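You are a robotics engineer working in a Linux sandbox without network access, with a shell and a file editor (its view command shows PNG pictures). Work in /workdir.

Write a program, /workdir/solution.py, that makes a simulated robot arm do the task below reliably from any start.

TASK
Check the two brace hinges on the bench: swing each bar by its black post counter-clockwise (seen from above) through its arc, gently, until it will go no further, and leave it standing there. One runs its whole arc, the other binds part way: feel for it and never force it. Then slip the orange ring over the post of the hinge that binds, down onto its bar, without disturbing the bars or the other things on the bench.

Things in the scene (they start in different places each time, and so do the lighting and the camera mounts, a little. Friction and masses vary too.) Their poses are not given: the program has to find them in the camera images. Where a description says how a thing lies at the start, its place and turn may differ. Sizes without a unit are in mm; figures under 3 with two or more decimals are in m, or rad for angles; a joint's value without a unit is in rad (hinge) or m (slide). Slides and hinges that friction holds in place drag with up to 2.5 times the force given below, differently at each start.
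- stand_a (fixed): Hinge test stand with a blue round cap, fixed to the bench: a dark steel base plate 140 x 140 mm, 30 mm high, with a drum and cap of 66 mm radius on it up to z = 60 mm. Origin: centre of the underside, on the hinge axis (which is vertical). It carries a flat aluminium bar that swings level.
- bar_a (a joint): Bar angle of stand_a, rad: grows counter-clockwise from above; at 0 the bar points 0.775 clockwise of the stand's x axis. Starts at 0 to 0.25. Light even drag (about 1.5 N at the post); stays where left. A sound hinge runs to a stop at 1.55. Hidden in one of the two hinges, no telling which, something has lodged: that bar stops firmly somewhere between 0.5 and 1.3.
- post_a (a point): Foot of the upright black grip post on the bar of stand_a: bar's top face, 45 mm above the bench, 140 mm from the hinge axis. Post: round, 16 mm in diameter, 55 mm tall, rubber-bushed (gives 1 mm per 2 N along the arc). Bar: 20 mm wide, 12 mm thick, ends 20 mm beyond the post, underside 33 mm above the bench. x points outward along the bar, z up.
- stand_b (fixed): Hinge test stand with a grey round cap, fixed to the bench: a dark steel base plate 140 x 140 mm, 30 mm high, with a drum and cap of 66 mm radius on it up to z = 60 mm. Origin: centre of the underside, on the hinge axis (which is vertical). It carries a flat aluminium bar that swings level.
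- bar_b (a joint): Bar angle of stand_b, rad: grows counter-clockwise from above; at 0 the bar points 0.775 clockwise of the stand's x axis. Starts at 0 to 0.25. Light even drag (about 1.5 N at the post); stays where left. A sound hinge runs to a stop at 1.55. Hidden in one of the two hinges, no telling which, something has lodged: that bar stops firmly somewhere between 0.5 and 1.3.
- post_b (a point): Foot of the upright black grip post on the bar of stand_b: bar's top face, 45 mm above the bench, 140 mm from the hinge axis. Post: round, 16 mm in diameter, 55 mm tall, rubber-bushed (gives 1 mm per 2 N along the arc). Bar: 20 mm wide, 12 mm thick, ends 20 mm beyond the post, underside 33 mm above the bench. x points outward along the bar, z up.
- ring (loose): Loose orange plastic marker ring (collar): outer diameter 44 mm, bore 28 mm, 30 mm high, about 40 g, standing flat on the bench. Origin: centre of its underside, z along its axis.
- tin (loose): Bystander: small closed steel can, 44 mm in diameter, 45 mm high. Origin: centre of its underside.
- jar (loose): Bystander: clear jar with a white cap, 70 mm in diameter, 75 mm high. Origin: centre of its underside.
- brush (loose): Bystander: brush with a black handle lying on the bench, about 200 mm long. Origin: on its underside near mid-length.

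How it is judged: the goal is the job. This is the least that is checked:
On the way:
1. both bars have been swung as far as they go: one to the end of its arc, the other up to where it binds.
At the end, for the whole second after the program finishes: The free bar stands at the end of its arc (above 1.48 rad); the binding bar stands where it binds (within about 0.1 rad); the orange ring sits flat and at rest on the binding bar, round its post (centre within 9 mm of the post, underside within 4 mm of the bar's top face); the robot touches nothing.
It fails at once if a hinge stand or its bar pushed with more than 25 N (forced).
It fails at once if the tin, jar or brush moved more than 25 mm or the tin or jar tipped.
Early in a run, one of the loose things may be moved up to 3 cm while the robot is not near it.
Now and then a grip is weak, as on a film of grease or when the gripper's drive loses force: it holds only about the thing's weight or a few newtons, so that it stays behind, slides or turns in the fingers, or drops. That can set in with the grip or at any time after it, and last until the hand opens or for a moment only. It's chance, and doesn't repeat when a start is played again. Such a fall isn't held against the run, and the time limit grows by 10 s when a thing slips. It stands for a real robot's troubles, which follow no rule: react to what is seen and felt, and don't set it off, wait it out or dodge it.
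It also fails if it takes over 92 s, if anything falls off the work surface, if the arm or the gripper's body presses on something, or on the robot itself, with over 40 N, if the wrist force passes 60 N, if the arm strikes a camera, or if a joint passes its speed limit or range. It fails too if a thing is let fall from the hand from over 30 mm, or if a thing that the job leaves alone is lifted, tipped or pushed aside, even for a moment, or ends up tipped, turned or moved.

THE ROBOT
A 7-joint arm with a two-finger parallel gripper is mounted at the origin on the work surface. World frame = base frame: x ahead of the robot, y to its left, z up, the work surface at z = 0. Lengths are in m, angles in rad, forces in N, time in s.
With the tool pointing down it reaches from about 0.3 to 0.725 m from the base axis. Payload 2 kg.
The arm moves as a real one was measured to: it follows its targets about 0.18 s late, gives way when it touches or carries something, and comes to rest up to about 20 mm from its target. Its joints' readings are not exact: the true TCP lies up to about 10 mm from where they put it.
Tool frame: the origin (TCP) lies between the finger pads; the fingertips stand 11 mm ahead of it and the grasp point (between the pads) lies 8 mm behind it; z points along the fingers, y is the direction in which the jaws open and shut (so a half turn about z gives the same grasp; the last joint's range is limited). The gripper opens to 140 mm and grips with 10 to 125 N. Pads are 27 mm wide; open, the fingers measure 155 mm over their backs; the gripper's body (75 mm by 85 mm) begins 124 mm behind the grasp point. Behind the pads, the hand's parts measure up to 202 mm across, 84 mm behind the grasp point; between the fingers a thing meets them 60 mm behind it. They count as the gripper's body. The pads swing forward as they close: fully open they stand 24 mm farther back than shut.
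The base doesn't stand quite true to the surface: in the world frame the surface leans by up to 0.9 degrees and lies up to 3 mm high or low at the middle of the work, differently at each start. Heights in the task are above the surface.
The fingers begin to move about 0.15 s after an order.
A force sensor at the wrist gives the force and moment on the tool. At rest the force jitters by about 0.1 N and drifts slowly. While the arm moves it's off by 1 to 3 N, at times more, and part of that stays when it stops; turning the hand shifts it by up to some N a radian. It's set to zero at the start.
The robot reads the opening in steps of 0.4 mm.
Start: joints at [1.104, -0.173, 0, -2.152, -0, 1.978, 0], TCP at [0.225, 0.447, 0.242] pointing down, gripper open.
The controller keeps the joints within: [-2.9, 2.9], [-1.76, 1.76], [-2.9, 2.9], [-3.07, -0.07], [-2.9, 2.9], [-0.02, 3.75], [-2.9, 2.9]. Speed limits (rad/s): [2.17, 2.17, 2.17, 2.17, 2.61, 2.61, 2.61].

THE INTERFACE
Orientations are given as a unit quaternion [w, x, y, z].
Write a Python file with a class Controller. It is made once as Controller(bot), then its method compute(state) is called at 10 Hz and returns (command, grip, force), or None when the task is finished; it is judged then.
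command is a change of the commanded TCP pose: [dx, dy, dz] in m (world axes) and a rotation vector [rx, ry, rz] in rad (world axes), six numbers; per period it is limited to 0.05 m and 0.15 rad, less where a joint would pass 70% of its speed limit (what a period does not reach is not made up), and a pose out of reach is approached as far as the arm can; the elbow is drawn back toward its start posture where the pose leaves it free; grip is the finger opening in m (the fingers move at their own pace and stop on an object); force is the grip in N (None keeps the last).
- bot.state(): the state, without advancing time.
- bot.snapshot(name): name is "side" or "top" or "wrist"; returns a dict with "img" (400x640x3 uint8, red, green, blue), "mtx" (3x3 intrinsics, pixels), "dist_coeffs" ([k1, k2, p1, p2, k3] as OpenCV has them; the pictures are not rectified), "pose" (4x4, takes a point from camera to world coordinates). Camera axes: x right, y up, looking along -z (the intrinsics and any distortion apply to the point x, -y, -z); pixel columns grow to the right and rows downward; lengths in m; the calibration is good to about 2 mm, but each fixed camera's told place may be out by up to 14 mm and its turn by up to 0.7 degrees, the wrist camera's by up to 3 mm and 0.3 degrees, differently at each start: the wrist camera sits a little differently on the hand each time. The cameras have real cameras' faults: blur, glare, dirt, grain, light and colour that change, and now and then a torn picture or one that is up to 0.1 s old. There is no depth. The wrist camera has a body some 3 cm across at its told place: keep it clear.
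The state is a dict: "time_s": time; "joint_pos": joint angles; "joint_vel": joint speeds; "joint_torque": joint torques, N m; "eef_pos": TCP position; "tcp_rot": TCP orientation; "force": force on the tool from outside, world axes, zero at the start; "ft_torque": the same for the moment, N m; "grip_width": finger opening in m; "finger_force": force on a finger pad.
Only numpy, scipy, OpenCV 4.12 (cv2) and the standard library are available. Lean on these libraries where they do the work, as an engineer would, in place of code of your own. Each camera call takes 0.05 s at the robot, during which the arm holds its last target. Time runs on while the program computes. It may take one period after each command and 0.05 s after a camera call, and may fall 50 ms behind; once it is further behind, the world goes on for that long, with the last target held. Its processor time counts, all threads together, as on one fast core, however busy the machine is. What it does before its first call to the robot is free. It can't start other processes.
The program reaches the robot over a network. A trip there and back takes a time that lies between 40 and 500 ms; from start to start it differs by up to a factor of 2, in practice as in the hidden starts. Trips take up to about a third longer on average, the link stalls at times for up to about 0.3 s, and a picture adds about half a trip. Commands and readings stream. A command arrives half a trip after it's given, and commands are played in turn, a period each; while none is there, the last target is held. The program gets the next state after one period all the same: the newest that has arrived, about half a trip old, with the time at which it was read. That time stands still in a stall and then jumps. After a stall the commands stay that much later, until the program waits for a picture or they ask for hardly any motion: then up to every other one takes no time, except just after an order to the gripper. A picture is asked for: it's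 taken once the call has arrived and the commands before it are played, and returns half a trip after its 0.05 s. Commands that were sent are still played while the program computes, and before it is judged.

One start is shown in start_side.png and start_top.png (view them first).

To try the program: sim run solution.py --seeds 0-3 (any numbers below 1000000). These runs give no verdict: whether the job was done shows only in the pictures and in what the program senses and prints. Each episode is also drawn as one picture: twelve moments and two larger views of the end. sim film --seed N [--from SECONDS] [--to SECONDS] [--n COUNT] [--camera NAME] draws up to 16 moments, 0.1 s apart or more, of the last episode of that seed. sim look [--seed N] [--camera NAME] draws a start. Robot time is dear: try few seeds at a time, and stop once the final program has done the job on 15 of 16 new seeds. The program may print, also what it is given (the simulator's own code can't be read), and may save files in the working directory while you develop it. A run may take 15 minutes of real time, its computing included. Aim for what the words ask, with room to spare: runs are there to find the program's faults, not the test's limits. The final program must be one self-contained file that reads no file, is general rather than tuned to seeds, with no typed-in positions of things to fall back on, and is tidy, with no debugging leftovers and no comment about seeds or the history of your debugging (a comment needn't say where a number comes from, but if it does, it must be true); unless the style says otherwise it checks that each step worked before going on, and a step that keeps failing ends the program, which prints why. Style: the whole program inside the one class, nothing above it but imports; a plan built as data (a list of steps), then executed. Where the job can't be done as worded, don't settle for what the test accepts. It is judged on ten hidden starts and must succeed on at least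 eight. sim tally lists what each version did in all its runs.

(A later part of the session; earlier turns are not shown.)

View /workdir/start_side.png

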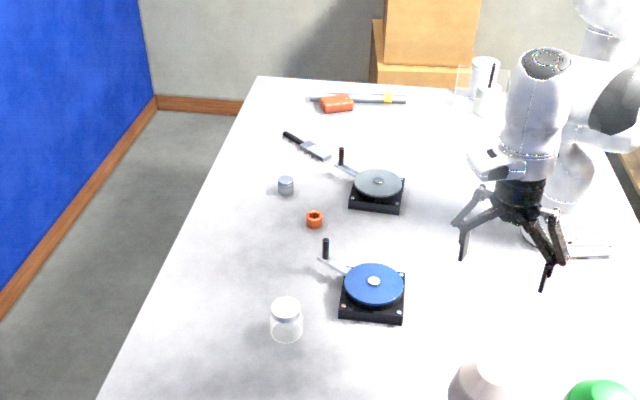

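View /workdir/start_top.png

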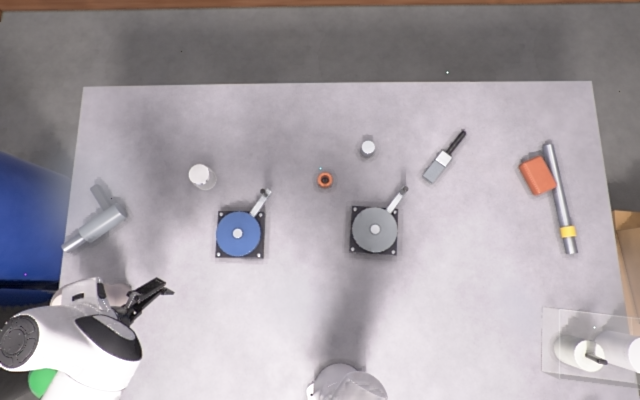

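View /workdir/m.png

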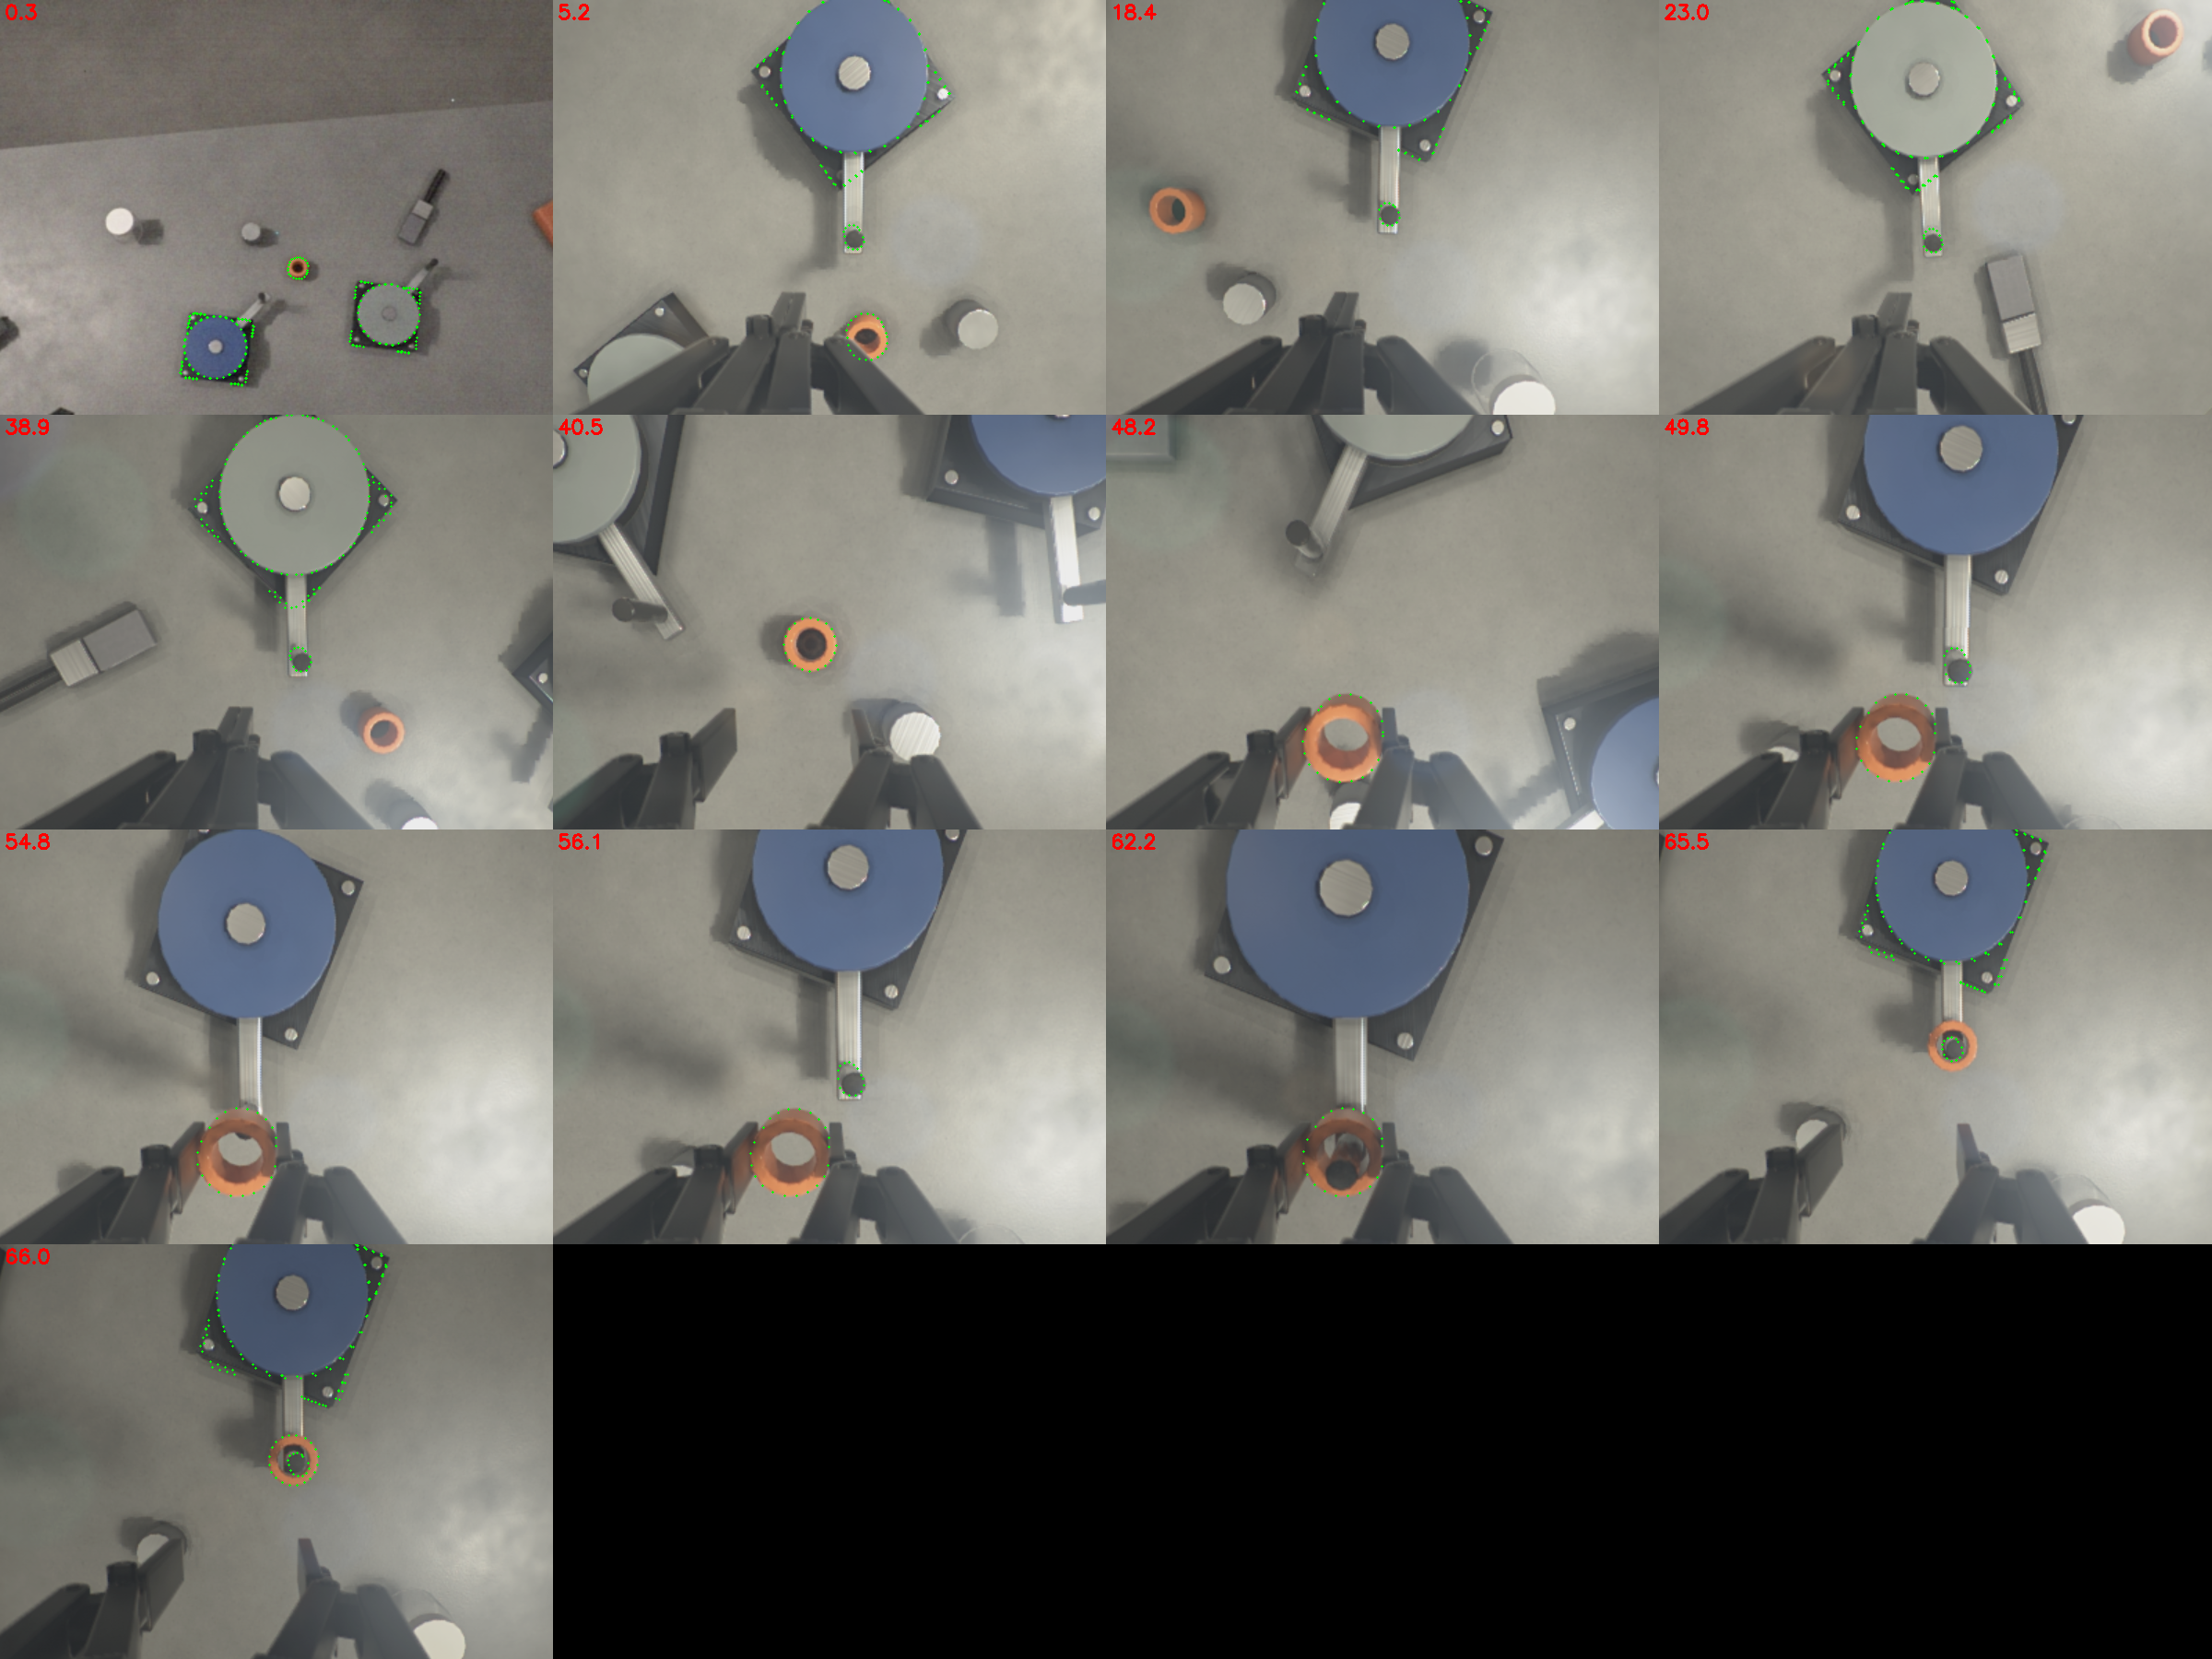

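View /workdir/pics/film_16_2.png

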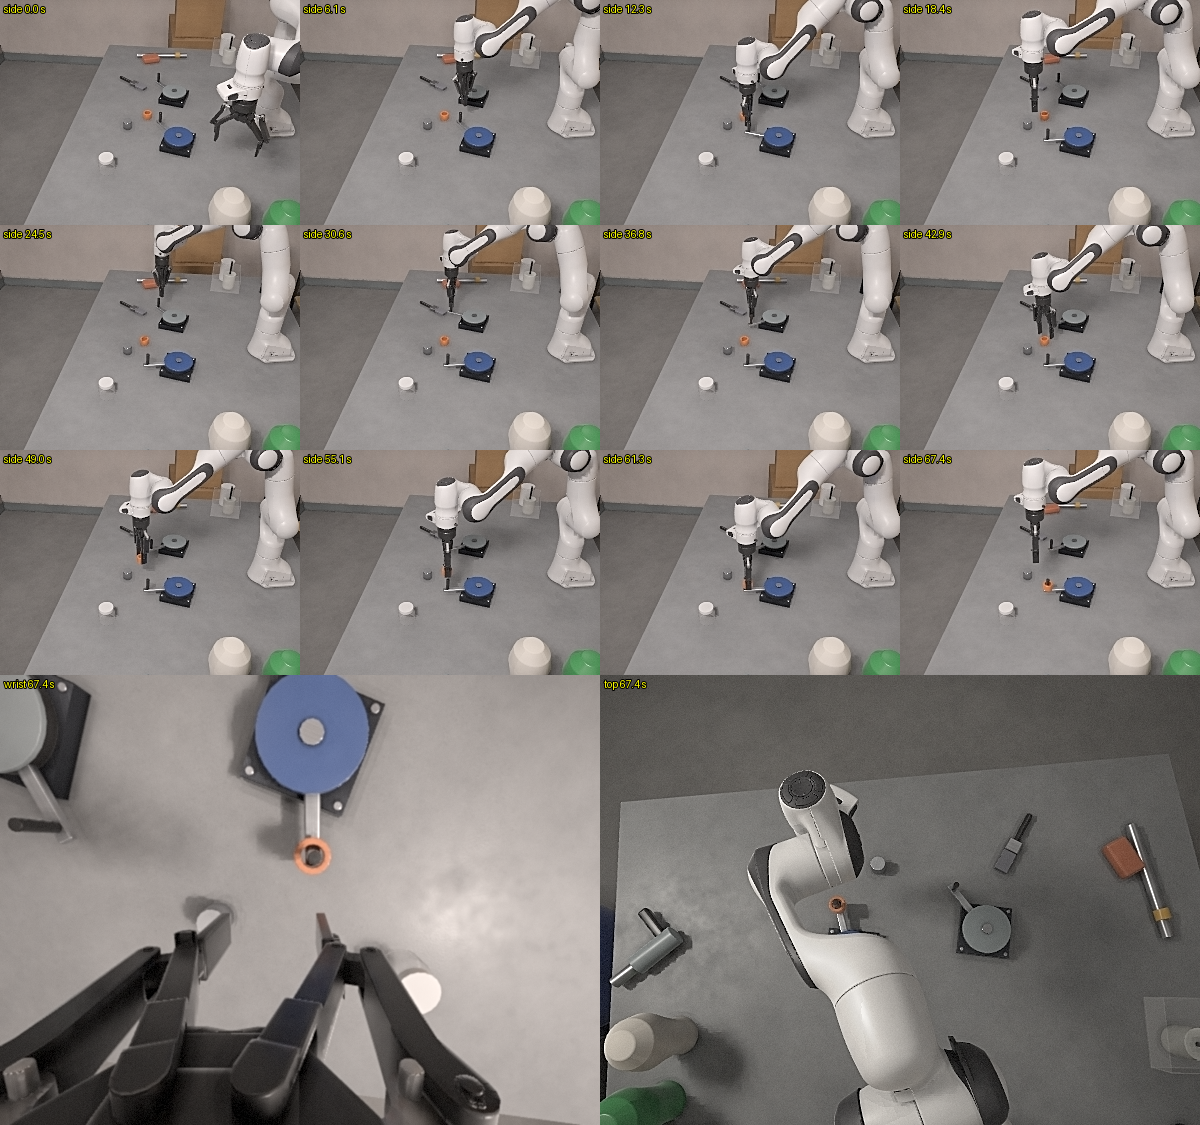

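```bash
cd /workdir; cat > zoom.py <<'E'
import pickle,cv2,numpy as np,sys
log,pics=pickle.load(open('data/s2.pkl','rb')); ims=[]
for k in (1,2,3,4):
    p=pics[k]; im=cv2.resize(p['img'][:200,260:460,::-1],None,fx=4.5,fy=4.5,interpolation=cv2.INTER_CUBIC)
    best=max(p['fits'][:3],key=lambda f:f[3])
    for f in (best,p['fits'][3]):
        for q in f[4]: cv2.circle(im,tuple(np.round((q-[260,0]+.5)*4.5-.5).astype(int)),1,(0,255,0),-1)
    ims.append(im)
cv2.imwrite('m.png',np.vstack([np.hstack(ims[:2]),np.hstack(ims[2:])]))
E
python3 zoom.py
```

View /workdir/m.png

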